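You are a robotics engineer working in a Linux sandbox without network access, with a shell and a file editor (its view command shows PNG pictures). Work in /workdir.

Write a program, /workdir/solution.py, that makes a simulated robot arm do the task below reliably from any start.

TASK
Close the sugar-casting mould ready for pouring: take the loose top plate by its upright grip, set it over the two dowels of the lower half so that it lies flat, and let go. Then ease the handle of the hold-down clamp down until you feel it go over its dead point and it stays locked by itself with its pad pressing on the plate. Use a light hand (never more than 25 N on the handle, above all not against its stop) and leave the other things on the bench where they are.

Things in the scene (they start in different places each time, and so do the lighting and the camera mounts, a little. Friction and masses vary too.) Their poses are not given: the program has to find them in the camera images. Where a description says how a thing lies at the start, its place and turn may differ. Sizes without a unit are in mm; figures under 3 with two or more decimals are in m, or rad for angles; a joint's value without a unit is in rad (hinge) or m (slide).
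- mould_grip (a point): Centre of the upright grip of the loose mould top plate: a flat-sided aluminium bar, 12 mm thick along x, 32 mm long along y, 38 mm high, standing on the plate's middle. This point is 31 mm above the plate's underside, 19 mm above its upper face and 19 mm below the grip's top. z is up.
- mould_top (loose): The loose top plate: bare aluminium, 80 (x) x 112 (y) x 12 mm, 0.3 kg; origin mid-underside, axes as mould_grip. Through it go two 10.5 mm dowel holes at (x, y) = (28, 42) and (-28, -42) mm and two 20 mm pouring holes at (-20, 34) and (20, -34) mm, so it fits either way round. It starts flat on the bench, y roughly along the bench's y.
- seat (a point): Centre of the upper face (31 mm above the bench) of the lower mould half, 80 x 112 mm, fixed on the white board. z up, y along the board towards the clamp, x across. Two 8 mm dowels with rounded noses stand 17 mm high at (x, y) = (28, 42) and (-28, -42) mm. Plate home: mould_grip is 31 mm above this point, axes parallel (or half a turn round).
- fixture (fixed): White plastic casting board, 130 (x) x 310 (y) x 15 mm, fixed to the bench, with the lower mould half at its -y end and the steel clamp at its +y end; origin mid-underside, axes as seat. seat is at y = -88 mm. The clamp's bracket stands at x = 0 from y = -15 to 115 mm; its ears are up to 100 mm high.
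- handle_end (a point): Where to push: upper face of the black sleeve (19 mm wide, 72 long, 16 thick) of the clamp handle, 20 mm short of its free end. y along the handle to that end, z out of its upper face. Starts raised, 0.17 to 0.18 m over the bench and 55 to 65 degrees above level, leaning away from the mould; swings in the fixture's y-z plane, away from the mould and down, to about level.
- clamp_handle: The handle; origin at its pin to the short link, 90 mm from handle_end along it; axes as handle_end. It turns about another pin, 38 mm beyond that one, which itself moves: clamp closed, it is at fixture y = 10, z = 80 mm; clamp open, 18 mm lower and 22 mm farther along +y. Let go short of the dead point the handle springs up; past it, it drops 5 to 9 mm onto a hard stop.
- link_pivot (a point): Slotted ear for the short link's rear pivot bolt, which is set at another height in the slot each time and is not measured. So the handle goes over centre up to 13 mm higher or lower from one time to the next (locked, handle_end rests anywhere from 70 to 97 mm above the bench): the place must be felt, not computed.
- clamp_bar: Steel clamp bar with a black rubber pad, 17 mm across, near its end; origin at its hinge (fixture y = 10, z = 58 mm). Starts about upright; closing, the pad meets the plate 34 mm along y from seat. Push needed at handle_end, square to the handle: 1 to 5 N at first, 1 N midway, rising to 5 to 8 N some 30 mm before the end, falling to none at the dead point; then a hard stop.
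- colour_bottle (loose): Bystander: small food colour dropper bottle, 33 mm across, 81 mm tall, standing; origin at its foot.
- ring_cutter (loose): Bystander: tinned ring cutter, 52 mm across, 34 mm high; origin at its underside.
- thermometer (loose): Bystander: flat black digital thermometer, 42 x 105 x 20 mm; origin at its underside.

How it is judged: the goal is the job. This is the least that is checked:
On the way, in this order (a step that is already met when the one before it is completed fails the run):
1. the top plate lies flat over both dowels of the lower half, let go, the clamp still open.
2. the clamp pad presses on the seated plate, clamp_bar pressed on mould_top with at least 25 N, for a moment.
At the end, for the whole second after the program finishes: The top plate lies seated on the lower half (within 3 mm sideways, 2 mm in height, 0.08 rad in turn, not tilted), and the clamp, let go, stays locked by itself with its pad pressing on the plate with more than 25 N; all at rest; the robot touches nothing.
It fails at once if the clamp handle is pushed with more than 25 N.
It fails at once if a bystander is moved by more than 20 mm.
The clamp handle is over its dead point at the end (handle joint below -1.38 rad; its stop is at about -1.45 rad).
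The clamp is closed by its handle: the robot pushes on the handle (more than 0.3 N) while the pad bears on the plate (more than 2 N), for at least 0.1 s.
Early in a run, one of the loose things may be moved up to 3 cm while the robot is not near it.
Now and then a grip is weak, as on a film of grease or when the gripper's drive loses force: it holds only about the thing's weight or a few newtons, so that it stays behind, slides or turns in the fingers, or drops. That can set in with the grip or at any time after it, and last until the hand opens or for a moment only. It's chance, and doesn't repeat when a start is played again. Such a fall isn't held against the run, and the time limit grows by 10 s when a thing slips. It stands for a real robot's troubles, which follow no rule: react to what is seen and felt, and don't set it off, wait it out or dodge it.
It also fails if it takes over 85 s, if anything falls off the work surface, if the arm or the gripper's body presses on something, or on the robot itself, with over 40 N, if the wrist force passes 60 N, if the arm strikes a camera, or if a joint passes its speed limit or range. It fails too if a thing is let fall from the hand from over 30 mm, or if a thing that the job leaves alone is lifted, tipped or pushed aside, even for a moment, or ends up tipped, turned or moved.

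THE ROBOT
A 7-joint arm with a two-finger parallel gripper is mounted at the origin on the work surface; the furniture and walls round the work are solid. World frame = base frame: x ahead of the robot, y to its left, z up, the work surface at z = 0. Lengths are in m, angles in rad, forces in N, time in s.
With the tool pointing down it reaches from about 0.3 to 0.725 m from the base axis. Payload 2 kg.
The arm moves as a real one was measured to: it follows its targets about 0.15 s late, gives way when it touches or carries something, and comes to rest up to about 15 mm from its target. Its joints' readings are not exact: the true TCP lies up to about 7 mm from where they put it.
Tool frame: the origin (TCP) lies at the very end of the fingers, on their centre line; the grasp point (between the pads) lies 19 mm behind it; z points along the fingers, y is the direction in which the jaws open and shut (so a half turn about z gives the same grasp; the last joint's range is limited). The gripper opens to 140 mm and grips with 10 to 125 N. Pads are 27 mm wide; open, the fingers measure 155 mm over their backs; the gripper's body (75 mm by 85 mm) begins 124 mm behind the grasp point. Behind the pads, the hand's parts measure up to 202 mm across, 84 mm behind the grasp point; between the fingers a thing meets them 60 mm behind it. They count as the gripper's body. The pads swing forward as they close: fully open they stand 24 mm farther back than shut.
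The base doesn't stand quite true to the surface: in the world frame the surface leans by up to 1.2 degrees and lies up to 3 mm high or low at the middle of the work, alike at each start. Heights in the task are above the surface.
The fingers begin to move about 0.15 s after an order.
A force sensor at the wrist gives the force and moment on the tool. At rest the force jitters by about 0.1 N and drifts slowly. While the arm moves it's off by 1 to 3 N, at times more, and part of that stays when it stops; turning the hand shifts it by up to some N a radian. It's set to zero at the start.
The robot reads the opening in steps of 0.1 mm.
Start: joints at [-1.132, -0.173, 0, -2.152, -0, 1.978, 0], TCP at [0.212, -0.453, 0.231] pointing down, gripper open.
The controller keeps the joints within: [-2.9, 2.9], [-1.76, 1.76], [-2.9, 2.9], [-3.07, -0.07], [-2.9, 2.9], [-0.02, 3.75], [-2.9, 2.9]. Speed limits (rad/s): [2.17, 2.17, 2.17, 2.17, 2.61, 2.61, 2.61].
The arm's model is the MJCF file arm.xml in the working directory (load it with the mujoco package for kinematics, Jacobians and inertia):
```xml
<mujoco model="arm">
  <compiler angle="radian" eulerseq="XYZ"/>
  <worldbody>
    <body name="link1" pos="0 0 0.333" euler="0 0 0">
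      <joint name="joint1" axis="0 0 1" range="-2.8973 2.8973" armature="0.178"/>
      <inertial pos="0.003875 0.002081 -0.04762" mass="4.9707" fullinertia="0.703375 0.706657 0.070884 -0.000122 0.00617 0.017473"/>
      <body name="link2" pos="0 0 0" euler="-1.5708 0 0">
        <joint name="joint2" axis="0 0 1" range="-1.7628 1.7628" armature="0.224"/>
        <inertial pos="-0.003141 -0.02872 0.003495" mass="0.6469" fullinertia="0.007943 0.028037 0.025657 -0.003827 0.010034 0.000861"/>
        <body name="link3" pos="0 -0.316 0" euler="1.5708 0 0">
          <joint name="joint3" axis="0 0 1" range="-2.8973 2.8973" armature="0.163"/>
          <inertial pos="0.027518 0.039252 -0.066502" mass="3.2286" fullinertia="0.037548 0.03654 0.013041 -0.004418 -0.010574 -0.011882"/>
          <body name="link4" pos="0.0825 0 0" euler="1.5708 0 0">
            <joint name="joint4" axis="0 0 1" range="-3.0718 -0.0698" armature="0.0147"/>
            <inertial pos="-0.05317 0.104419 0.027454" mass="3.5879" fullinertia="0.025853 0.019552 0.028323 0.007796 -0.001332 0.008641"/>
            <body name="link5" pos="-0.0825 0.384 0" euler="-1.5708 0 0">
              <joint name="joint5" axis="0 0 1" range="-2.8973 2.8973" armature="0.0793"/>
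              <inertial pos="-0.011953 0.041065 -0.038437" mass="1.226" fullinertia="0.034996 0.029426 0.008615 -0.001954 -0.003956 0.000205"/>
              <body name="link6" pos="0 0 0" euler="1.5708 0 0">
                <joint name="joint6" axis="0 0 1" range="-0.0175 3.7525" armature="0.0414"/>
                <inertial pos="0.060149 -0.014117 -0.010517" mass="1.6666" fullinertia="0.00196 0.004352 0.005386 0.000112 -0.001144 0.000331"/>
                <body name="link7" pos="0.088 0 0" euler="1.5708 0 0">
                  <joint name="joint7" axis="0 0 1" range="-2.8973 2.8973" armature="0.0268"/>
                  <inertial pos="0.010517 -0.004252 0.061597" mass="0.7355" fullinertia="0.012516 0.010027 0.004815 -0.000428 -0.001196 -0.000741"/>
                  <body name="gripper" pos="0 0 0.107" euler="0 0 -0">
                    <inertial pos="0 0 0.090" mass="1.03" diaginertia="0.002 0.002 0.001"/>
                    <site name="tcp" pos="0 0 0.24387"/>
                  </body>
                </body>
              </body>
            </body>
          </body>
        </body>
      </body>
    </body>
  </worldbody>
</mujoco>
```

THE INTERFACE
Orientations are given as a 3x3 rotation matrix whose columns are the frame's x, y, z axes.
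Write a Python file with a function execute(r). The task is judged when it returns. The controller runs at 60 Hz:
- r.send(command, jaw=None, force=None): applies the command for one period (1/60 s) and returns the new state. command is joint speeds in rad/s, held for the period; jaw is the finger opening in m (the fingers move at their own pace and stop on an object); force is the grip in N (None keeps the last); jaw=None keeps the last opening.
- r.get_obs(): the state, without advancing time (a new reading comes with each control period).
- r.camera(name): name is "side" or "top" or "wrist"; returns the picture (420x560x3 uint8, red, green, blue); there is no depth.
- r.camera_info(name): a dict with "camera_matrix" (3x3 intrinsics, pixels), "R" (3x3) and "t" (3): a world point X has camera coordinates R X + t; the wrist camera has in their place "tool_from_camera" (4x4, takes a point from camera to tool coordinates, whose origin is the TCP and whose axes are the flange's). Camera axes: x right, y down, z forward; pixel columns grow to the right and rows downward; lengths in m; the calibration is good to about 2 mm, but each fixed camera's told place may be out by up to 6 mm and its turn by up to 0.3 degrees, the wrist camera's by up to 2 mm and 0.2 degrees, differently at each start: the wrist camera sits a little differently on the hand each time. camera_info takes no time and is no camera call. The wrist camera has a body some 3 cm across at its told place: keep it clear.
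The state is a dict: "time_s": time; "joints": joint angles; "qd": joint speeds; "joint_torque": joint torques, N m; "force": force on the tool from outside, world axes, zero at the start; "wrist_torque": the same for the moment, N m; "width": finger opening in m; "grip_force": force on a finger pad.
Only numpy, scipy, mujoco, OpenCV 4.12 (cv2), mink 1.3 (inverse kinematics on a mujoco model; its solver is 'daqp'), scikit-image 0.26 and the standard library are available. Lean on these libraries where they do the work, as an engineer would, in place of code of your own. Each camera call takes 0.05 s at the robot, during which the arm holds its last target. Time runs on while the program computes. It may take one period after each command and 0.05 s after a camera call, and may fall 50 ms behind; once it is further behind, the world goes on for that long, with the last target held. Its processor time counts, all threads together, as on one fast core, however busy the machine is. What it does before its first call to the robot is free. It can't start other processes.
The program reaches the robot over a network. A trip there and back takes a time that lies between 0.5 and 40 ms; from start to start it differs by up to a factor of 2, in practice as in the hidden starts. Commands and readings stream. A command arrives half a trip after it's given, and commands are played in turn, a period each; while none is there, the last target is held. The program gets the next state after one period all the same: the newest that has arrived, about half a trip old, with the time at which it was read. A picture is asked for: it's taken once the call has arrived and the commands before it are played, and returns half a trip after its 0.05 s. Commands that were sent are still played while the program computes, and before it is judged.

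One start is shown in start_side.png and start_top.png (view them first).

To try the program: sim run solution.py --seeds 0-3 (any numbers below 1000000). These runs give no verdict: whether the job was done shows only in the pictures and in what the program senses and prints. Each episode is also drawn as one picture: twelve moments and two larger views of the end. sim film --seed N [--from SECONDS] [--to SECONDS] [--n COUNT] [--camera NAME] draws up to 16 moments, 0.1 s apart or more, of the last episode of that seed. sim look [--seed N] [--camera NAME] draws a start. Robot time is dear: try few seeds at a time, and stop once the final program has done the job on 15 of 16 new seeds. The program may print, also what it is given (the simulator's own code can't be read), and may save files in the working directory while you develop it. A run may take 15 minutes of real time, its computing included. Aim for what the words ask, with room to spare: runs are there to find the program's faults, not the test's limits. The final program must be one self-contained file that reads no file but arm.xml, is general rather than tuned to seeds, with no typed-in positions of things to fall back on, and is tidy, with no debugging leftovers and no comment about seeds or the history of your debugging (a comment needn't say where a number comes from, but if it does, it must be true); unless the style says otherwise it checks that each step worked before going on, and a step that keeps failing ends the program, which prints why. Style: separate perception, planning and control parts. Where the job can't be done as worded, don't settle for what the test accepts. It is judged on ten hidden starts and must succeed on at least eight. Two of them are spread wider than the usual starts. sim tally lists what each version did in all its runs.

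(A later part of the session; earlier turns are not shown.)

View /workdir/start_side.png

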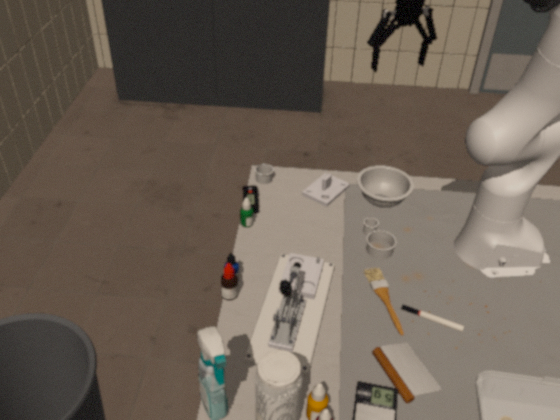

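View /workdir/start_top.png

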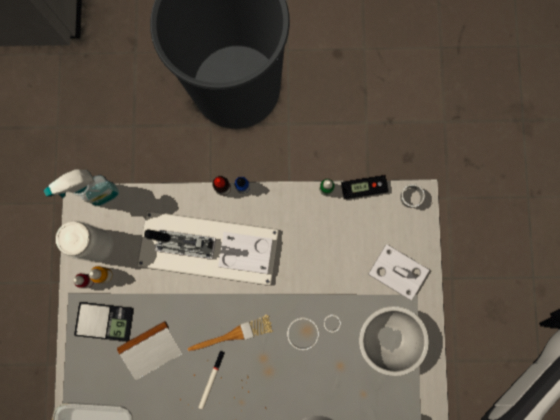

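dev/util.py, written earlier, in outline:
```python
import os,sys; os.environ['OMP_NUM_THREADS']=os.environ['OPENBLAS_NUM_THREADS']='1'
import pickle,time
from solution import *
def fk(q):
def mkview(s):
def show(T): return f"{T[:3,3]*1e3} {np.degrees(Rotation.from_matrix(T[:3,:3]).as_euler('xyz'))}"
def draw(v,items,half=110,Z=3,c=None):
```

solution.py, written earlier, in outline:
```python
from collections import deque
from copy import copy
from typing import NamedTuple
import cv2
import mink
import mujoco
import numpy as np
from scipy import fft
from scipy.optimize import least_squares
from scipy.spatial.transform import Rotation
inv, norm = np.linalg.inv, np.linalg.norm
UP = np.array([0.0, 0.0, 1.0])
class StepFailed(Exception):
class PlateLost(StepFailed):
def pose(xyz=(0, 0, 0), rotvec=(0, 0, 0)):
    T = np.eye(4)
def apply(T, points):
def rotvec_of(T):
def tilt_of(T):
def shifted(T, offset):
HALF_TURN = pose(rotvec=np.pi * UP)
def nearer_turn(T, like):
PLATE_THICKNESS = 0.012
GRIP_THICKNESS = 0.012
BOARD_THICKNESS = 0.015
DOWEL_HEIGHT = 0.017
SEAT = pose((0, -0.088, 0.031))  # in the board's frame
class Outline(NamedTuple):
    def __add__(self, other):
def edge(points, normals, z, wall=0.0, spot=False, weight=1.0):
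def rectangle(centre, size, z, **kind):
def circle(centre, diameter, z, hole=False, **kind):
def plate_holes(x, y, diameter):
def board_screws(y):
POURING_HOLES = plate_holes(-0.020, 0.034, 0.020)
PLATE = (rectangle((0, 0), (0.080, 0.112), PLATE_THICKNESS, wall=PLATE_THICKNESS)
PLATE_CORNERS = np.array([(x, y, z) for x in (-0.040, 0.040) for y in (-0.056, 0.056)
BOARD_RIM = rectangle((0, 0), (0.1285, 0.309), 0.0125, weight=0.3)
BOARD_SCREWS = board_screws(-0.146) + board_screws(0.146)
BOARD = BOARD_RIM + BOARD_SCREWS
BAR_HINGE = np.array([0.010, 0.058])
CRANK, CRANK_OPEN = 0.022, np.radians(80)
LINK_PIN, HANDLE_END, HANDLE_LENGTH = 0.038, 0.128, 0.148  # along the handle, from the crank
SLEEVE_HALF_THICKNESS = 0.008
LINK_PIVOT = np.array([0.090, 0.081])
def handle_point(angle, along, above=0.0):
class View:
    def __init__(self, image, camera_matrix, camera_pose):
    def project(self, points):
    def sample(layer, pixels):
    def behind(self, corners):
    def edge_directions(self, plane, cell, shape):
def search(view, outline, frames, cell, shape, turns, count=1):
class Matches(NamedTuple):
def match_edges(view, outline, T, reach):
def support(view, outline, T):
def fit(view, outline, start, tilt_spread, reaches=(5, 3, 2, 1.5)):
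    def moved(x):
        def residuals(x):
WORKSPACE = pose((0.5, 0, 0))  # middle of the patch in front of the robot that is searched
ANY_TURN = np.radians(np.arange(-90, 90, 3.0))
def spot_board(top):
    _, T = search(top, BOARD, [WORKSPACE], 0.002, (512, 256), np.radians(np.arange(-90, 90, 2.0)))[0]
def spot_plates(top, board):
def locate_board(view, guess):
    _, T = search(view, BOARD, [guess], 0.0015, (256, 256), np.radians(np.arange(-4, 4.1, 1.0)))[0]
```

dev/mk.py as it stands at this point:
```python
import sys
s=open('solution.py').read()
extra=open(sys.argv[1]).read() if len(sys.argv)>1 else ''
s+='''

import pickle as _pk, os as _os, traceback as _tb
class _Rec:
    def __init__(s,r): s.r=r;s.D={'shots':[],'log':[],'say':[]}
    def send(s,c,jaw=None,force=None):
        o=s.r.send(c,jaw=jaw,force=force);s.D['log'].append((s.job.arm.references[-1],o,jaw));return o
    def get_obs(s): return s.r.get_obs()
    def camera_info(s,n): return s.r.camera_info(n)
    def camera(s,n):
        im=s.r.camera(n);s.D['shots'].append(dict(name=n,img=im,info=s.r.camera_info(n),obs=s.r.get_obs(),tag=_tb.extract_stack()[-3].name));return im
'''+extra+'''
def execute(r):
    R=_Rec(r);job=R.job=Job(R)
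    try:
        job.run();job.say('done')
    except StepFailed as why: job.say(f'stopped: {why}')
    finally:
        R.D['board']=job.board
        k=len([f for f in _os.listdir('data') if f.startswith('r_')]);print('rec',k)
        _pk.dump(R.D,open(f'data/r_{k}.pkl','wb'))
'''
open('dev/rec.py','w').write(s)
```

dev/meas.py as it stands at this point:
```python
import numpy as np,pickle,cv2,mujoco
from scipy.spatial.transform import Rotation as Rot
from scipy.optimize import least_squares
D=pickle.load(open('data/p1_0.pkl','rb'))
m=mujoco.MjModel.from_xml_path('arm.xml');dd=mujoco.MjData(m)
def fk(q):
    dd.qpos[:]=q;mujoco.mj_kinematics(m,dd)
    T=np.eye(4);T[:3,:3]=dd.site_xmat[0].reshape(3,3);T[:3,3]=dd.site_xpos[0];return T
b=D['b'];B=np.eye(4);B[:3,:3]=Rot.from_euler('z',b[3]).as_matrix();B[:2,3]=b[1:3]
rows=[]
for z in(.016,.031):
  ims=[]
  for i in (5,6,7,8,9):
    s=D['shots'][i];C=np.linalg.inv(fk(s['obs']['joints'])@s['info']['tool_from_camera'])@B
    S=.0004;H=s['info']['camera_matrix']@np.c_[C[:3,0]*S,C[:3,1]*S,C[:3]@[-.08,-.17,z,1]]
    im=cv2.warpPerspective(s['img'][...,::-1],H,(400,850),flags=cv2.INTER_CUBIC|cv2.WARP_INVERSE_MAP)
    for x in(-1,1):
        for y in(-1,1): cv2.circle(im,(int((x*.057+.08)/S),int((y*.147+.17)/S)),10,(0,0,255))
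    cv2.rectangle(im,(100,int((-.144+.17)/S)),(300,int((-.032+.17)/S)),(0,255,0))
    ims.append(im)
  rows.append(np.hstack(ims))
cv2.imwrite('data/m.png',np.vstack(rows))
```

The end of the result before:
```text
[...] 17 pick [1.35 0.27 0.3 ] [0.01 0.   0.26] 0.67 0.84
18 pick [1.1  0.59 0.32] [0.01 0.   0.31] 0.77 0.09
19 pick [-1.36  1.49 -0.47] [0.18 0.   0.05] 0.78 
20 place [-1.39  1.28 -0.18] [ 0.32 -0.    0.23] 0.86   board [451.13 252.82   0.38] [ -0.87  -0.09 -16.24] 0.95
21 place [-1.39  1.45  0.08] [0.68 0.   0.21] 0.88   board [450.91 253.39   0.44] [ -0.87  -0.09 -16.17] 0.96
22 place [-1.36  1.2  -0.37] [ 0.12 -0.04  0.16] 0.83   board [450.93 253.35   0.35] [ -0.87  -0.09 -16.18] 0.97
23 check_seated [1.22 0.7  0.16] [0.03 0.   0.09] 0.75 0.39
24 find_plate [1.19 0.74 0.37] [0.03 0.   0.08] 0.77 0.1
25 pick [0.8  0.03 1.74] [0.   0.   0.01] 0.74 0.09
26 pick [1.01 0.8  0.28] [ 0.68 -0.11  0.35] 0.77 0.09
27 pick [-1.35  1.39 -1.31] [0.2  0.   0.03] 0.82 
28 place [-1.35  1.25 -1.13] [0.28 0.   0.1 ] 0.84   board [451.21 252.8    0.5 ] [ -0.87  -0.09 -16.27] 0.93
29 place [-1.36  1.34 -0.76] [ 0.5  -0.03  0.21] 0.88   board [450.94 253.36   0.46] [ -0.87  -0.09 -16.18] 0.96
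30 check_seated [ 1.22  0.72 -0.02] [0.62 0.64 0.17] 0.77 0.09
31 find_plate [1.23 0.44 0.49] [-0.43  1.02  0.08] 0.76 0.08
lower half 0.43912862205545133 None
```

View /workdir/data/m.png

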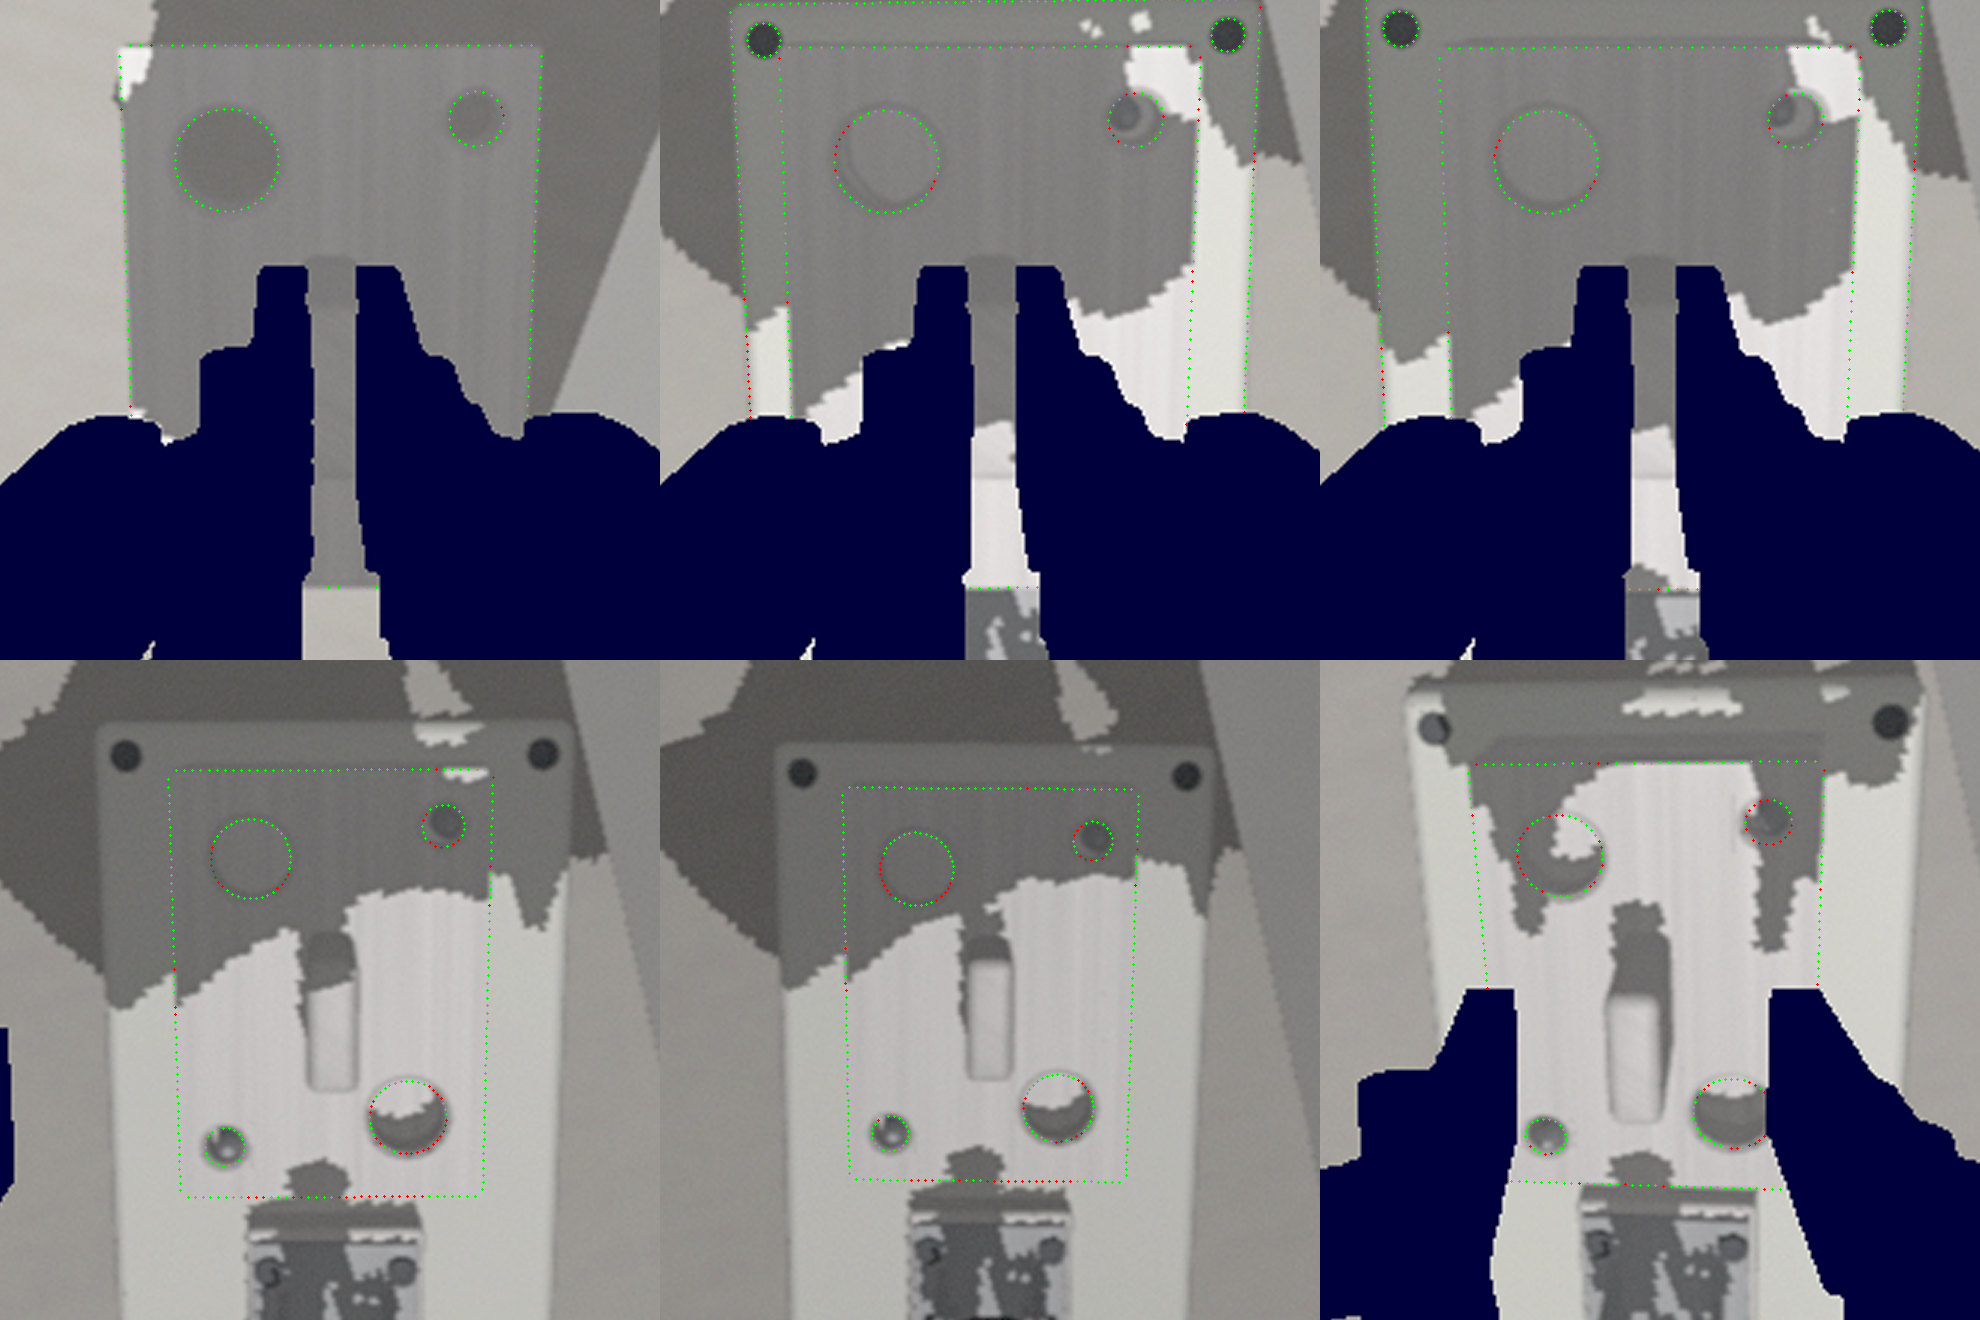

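```bash
cd /workdir; cat > dev/plot.py <<'E'
from util import *
def plot(series,W=1500,H=260):
    out=[]
    for name,t,Y in series:
        im=np.full((H,W,3),255,np.uint8);Y=np.asarray(Y).reshape(len(t),-1);lo,hi=Y.min(),Y.max();hi+=1e-9
        X=50+(t-t.min())/(t.max()-t.min())*(W-60)
        st=10**np.floor(np.log10((hi-lo)/2));st*=1 if (hi-lo)/st<9 else 2
        for g in np.arange(np.ceil(lo/st)*st,hi,st):
            y=int(H-15-(g-lo)/(hi-lo)*(H-35));cv2.line(im,(50,y),(W,y),(220,220,220));cv2.putText(im,f'{g:.4g}',(0,y+4),0,.4,(0,0,0))
        for g in np.arange(np.ceil(t.min()),t.max()):
            x=int(50+(g-t.min())/(t.max()-t.min())*(W-60));cv2.line(im,(x,15),(x,H-15),(220,220,220));cv2.putText(im,f'{g:.0f}',(x-6,H-2),0,.4,(0,0,0))
        for j in range(Y.shape[1]):cv2.polylines(im,[np.c_[X,H-15-(Y[:,j]-lo)/(hi-lo)*(H-35)].astype(np.int32)],False,[(0,0,220),(0,150,0),(220,0,0),(0,0,0)][j%4],1,cv2.LINE_AA)
        cv2.putText(im,name,(60,13),0,.5,(0,0,0));out.append(im)
    return np.vstack(out)
def trace(k,t0,t1,W=950):
    D=pickle.load(open(f'data/r_{k}.pkl','rb'));B=D['board'];L=[l for l in D['log'] if t0<=l[1]['time_s']<=t1]
    t=np.array([l[1]['time_s'] for l in L]);P=np.array([(inv(B)@fk(l[1]['joints']))[:3,3] for l in L])*1e3;R=np.array([(inv(B)@fk(l[0]))[:3,3] for l in L])*1e3
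    F=np.array([l[1]['force'] for l in L])@B[:3,:3]
    return plot([(f'rec {k} z',t,np.c_[P[:,2],R[:,2]]),('err xyz',t,np.clip(P-R,-6,6)),('force',t,F),('width, grip',t,[(min(l[1]['width']*1e3,50),l[1]['grip_force']) for l in L])],W)
if __name__=='__main__':
    a=sys.argv[1:];cv2.imwrite('data/m.png',np.hstack([trace(int(a[i]),float(a[i+1]),float(a[i+2])) for i in range(0,len(a),3)]))
E
python dev/mk.py; sim run dev/rec.py --seeds 1,4
```

```text
seed 1: ran (40.02 s, 4.47 s of it while the program computed)
  peaks (forces smoothed over 0.04 s; joint_speed as a share of its limit): {'wrist_N': 14.28, 'joint_speed': 0.47}
  printed:
      6.6 s  board found at [ 0.454  0.239 -0.   ]
     15.3 s  the plate is in hand
     18.6 s  align 6.8 37.3 0.005 0.051
     20.6 s  align 1.0 22.3 0.000 0.008
     21.9 s  align 0.8 22.4 0.001 0.014
     23.7 s  lowered True 4.2
     25.6 s  seated? [0.0015 0.0001 0.0014 0.0001]
     25.6 s  the plate is seated
     38.6 s  down False
     38.6 s  done
    rec 1
seed 4: ran (40.08 s, 6.44 s of it while the program computed)
  peaks (forces smoothed over 0.04 s; joint_speed as a share of its limit): {'wrist_N': 14.53, 'joint_speed': 0.47}
  printed:
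      7.3 s  board found at [ 0.47   0.18  -0.002]
     16.0 s  the plate is in hand
     18.9 s  align 5.3 36.4 0.009 0.005
     20.7 s  align 1.3 22.4 0.003 0.006
     21.9 s  align 0.6 21.9 0.000 0.004
     23.9 s  lowered True 0.3
     25.8 s  seated? [ 0.0012 -0.0001  0.0006  0.0003]
     25.8 s  the plate is seated
     38.8 s  down False
     38.8 s  done
    rec 2
seed 1 drawn, picture: /workdir/pics/film_6_1.png
seed 4 drawn, picture: /workdir/pics/film_6_4.png
2 run
```

```bash
cd /workdir; python dev/plot.py 1 28 37 2 28 37; cp data/m.png data/m2.png; python dev/plot.py 1 10 25 2 10 25
```

View /workdir/data/m2.png

View /workdir/data/m.png

View /workdir/pics/film_6_1.png

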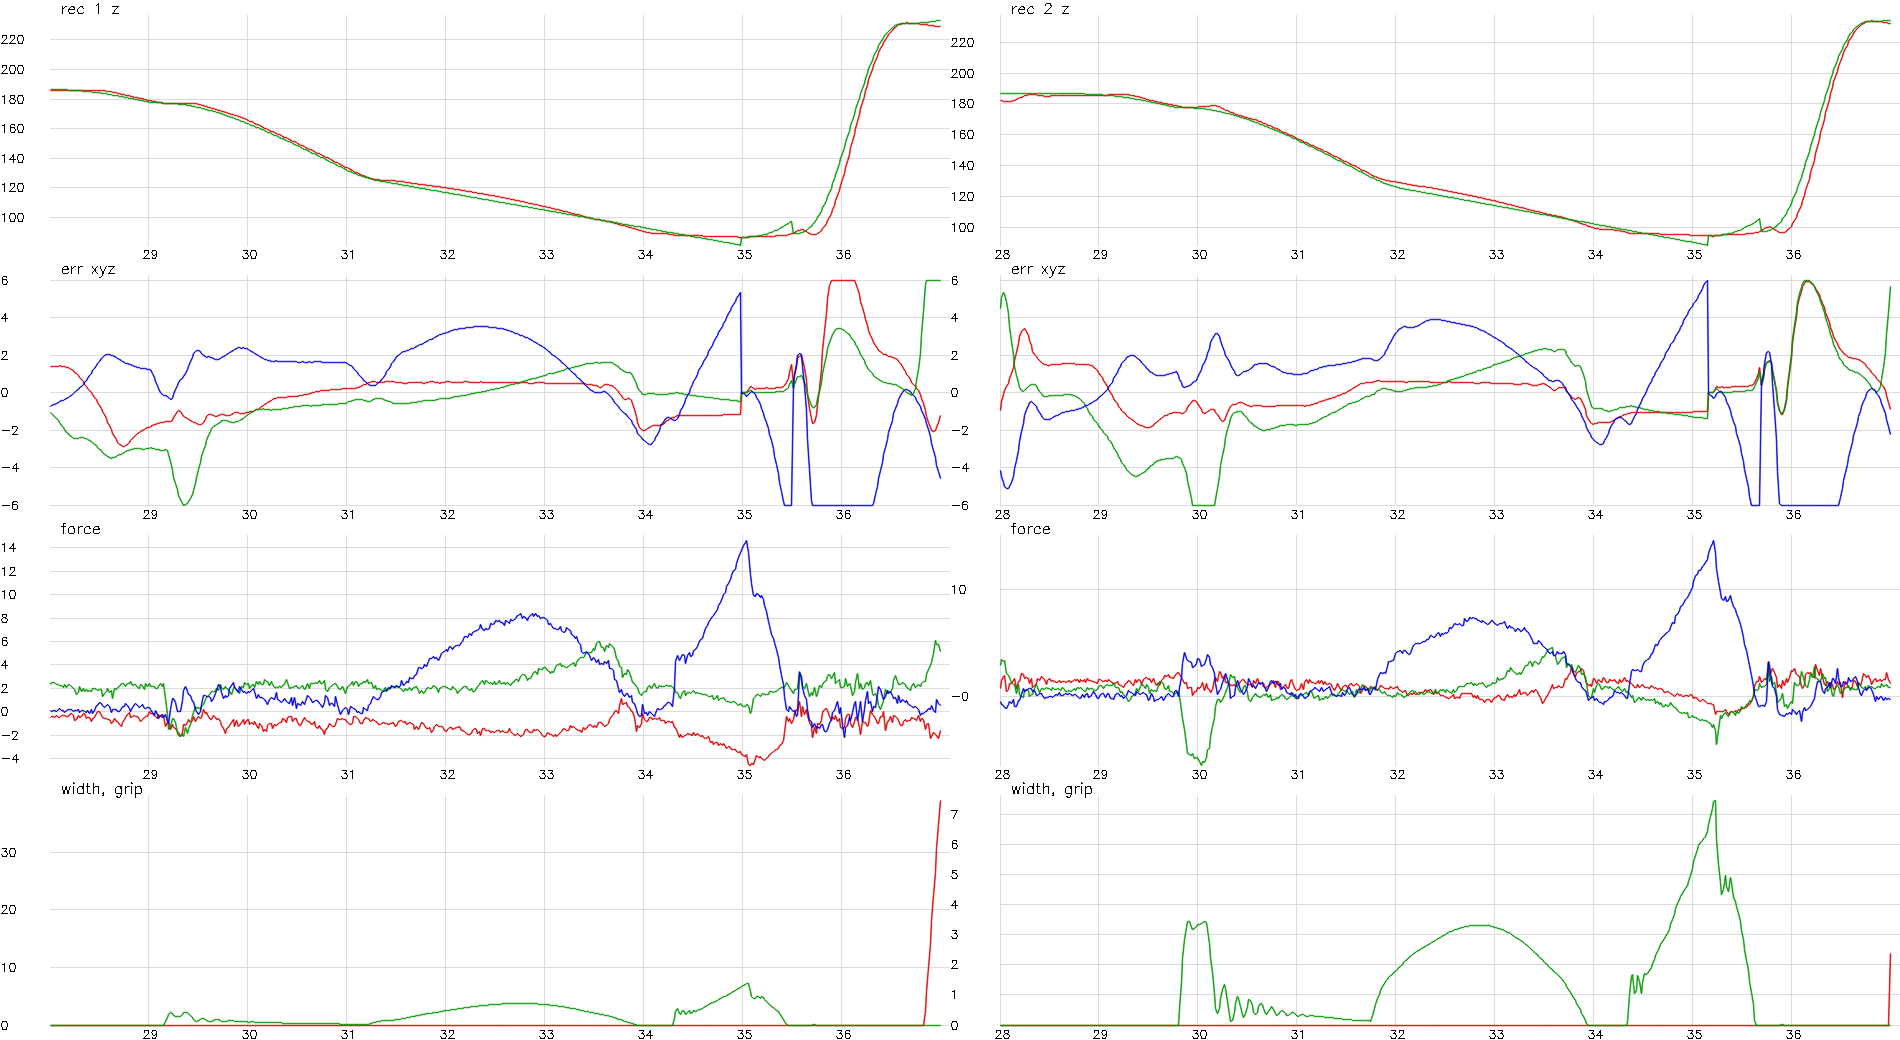

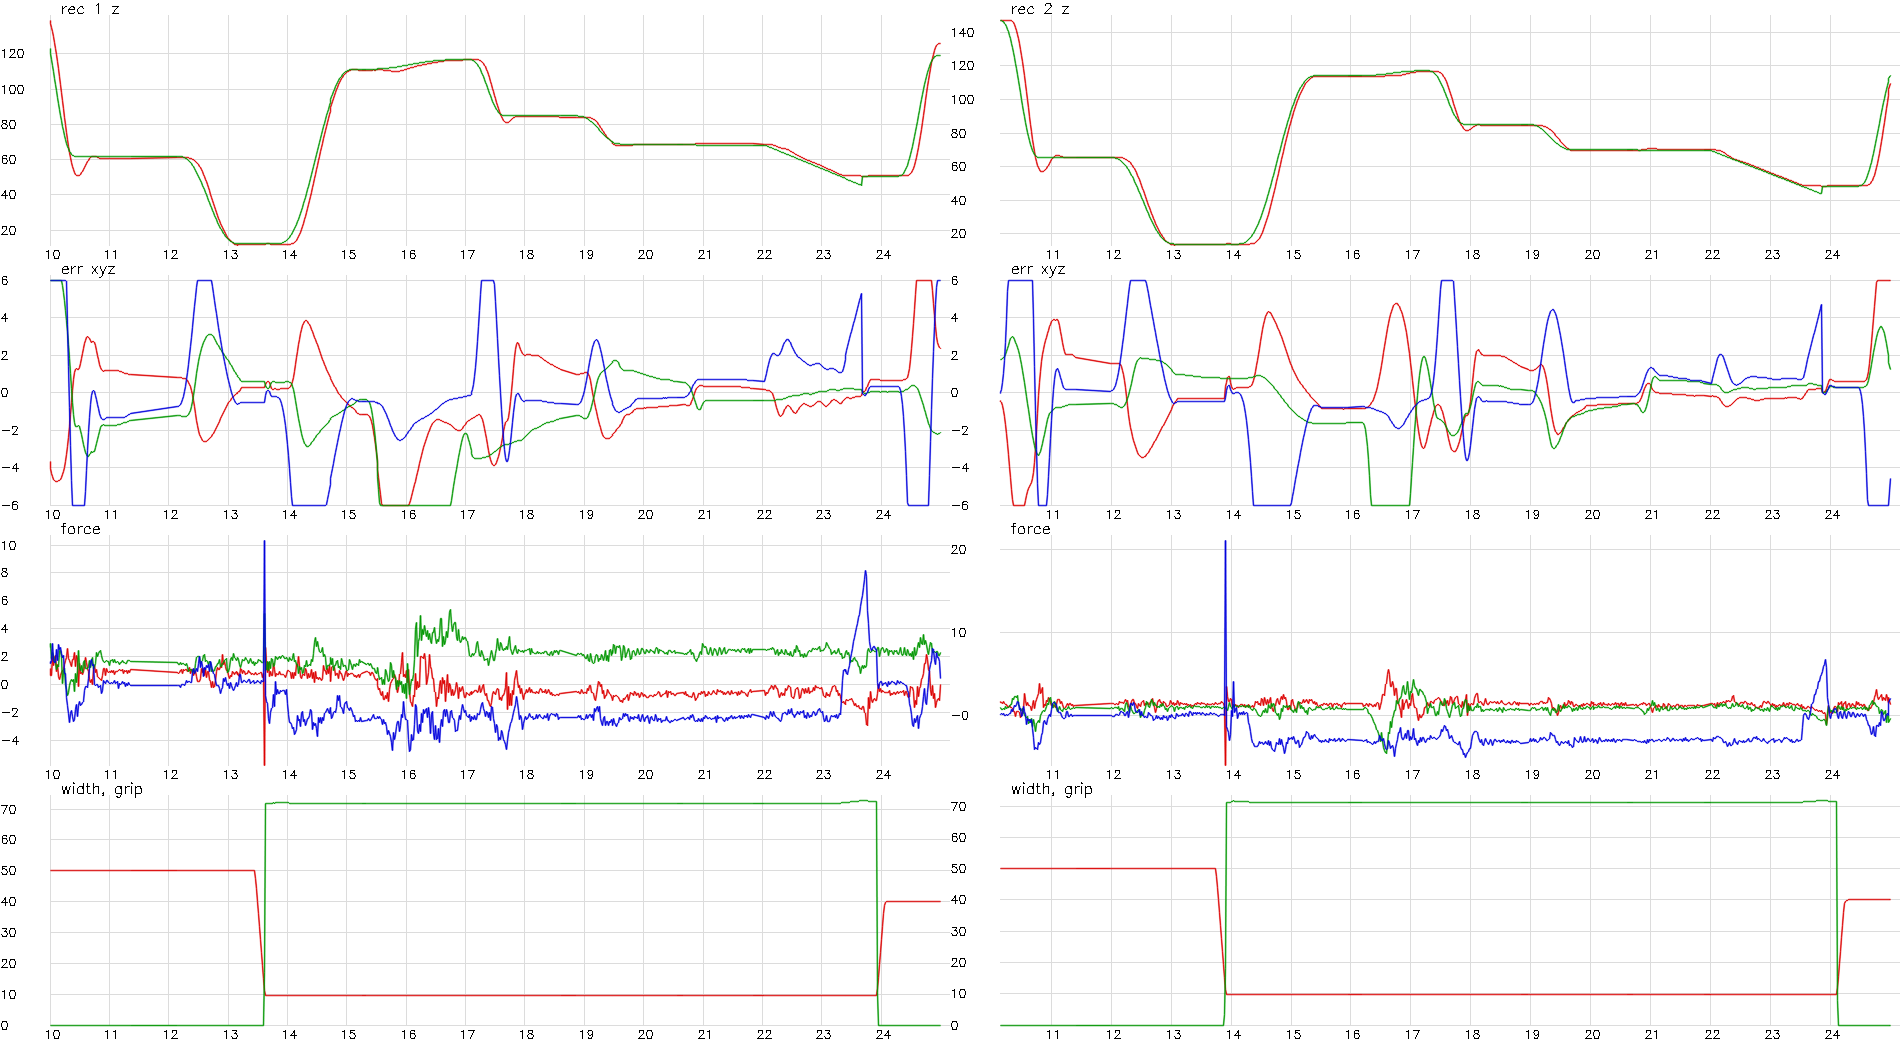

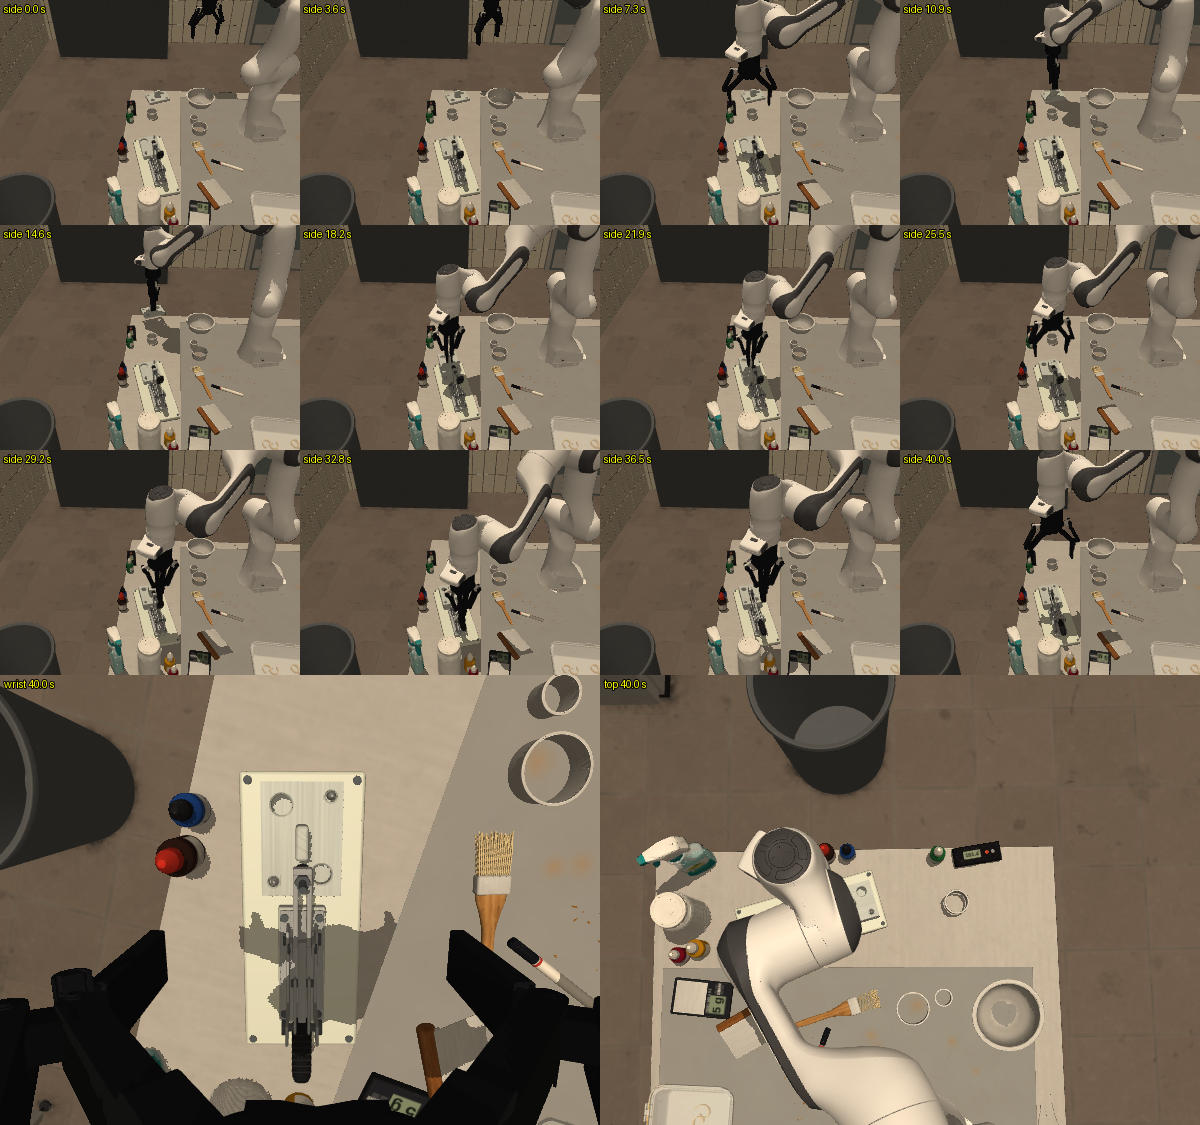

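```bash
cd /workdir; cat > dev/t5.py <<'E'
from util import *
ims=[]
for k in map(int,sys.argv[1:]):
  D=pickle.load(open(f'data/r_{k}.pkl','rb'));B=D['board'];print(k,show(B));p=None
  for i,s in enumerate(D['shots']):
    v=mkview(s);tool=fk(s['obs']['joints']);print(i,s['tag'],end=' ')
    if s['tag']=='overview':g=spot_plates(v,spot_board(v))[0];print(show(g),end='')
    elif s['tag']=='place' or (s['tag']=='pick' and s['obs']['width']<.02):
        p=track_held_plate(v,tool@inv(GRASP));print(show(inv(tool@inv(GRASP))@p),round(plate_likeness(v,p),2),end=' ');it=[(PLATE,p)]
        if s['tag']=='place': b=track_board(v,B,p);it+=[(BOARD,b)];print('  board',show(b),round(support(v.behind(apply(p,PLATE_CORNERS)),BOARD,b),2),end='')
        if i<6:ims.append(draw(v,it,Z=2))
    elif s['tag'] in('pick','find_plate','check_seated'):
        t=time.process_time();p=locate_plate(v,B@SEAT if s['tag']=='check_seated' else g,B);t=time.process_time()-t
        if p is not None:g=p;print(show(p),round(plate_likeness(v,p),2),round(t,2),end='');ims.append(draw(v,[(PLATE,p)],Z=2))
    print()
tile(ims,5)
E
python dev/t5.py 1 2
```

View /workdir/data/m.png

```text
1 [453.97 238.79  -0.07] [-0.57  0.65 15.48]
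0 overview [ 450. -210.    0.] [  0.   0. -66.]
1 survey 
2 find_plate [ 476.91 -235.78    0.61] [ -0.73   0.05 -66.81] 0.73 0.11
3 pick [ 477.52 -233.87    0.91] [ -1.33  -0.25 -66.71] 0.69 0.91
4 pick [0.65 0.69 0.22] [ 0.15 -0.13  0.08] 0.87 
5 place [ 0.46 -0.2   1.2 ] [1.87 2.36 0.22] 0.79   board [451.46 242.61  -0.01] [-0.57  0.65 15.81] 0.75
6 place [0.68 1.23 0.62] [0.48 0.04 0.09] 0.7   board [451.43 243.51  -0.33] [-0.57  0.65 15.89] 0.79
7 place [0.48 1.43 1.06] [1.87 1.79 0.21] 0.74   board [451.45 243.52  -0.46] [-0.57  0.65 15.86] 0.77
8 check_seated [476.5  159.35  31.23] [-0.57  0.65 15.75] 0.77 0.15
9 lock_clamp 
2 [470.18 180.23  -1.63] [ -0.93   0.34 -14.32]
0 overview [430. -92.   0.] [  0.   0. -12.]
1 survey 
2 find_plate [ 453.02 -111.46    1.25] [  2.38   1.51 -12.47] 0.77 0.75
3 pick [ 453.38 -108.78   -0.51] [ -0.92   0.37 -12.62] 0.65 0.83
4 pick [-1.    0.97 -0.08] [-0.03  0.05  0.14] 0.72 
5 place [-1.    1.07 -0.55] [0.07 0.02 0.1 ] 0.75   board [468.54 184.8   -2.35] [ -0.94   0.35 -14.1 ] 0.93
6 place [-0.94  0.99 -0.08] [0.35 0.04 0.03] 0.79   board [468.15 185.49  -2.51] [ -0.94   0.35 -13.91] 0.97
7 place [-0.98  1.03 -0.68] [ 0.04  0.05 -0.06] 0.75   board [468.19 185.45  -2.51] [ -0.94   0.35 -13.91] 0.96
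8 check_seated [448.72  99.17  29.65] [ -0.94   0.35 -14.01] 0.7 0.72
9 lock_clamp
```

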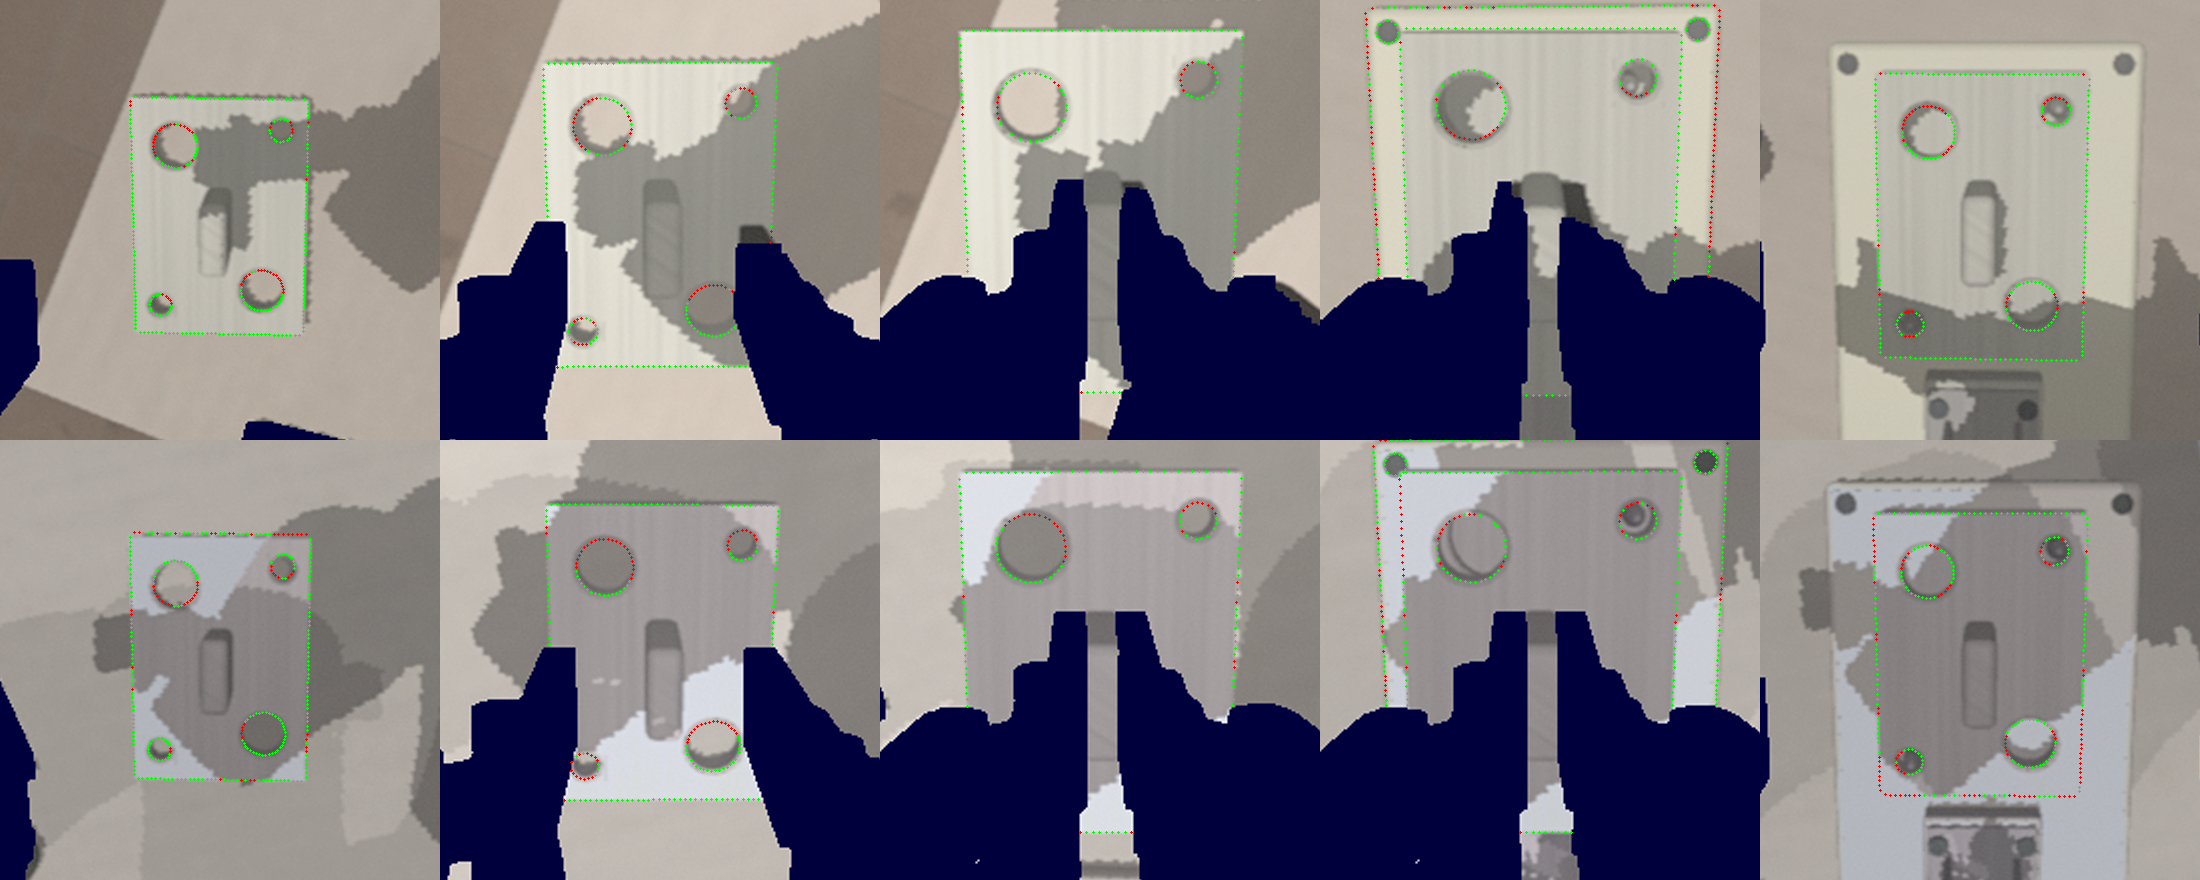

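```bash
cd /workdir; cat > dev/t6.py <<'E'
from util import *
import solution as S
items=[]
for k in (0,1,2):
  D=pickle.load(open(f'data/r_{k}.pkl','rb'));B=D['board']
  for i,s in enumerate(D['shots'][:9]):
    v=mkview(s);tool=fk(s['obs']['joints']);p=None
    if s['tag']=='overview':g=spot_plates(v,spot_board(v))[0]
    elif s['tag']=='place' or (s['tag']=='pick' and s['obs']['width']<.02): p=fit(v,PLATE,tool@inv(GRASP),.002)
    elif s['tag'] in('pick','find_plate','check_seated'): g=p=locate_plate(v,B@SEAT if s['tag']=='check_seated' else g,B)
    if p is not None:items.append((v,p))
for dw in (0,-.0006):
 for d in (0,.0008,.0015,.0022):
  PH=plate_holes(-.02,.034,.02+d);DH=plate_holes(.028,.042,.0105+d);R=rectangle((0,0),(.08+dw,.112+dw),.012,wall=.012);O=R+PH+DH
  r=[]
  for v,p in items:
    T=fit(v,O,p,.002,(2,1.5));r.append([support(v,x,T) for x in(R,PH,DH)])
  print(dw,d,np.mean(r,0),np.min(r,0))
ims=[]
for v,p in items:
    C=inv(p);H=v.matrix@p@np.array([[1e-4,0,-.035],[0,1e-4,.019],[0,0,.012],[0,0,1]])
    if (inv(p)@v.camera_pose if hasattr(v,'camera_pose') else p)[1,3]<0: H=v.matrix@p@HALF_TURN@np.array([[1e-4,0,-.035],[0,1e-4,.019],[0,0,.012],[0,0,1]])
    im=cv2.warpPerspective(v.image[...,::-1],H,(300,300),flags=cv2.INTER_CUBIC|cv2.WARP_INVERSE_MAP);im=cv2.normalize(im,None,0,255,cv2.NORM_MINMAX);cv2.circle(im,(150,150),100,(0,0,255));ims.append(im)
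tile(ims,6)
E
python dev/t6.py
```

View /workdir/data/m.png

```text
0 0 [0.88 0.7  0.68] [0.6  0.49 0.43]
0 0.0008 [0.85 0.68 0.65] [0.59 0.42 0.3 ]
0 0.0015 [0.84 0.66 0.66] [0.58 0.38 0.48]
0 0.0022 [0.84 0.64 0.58] [0.62 0.46 0.42]
-0.0006 0 [0.88 0.7  0.64] [0.58 0.39 0.45]
-0.0006 0.0008 [0.85 0.68 0.66] [0.59 0.47 0.39]
-0.0006 0.0015 [0.85 0.65 0.61] [0.58 0.4  0.36]
-0.0006 0.0022 [0.9  0.61 0.52] [0.61 0.32 0.31]
```

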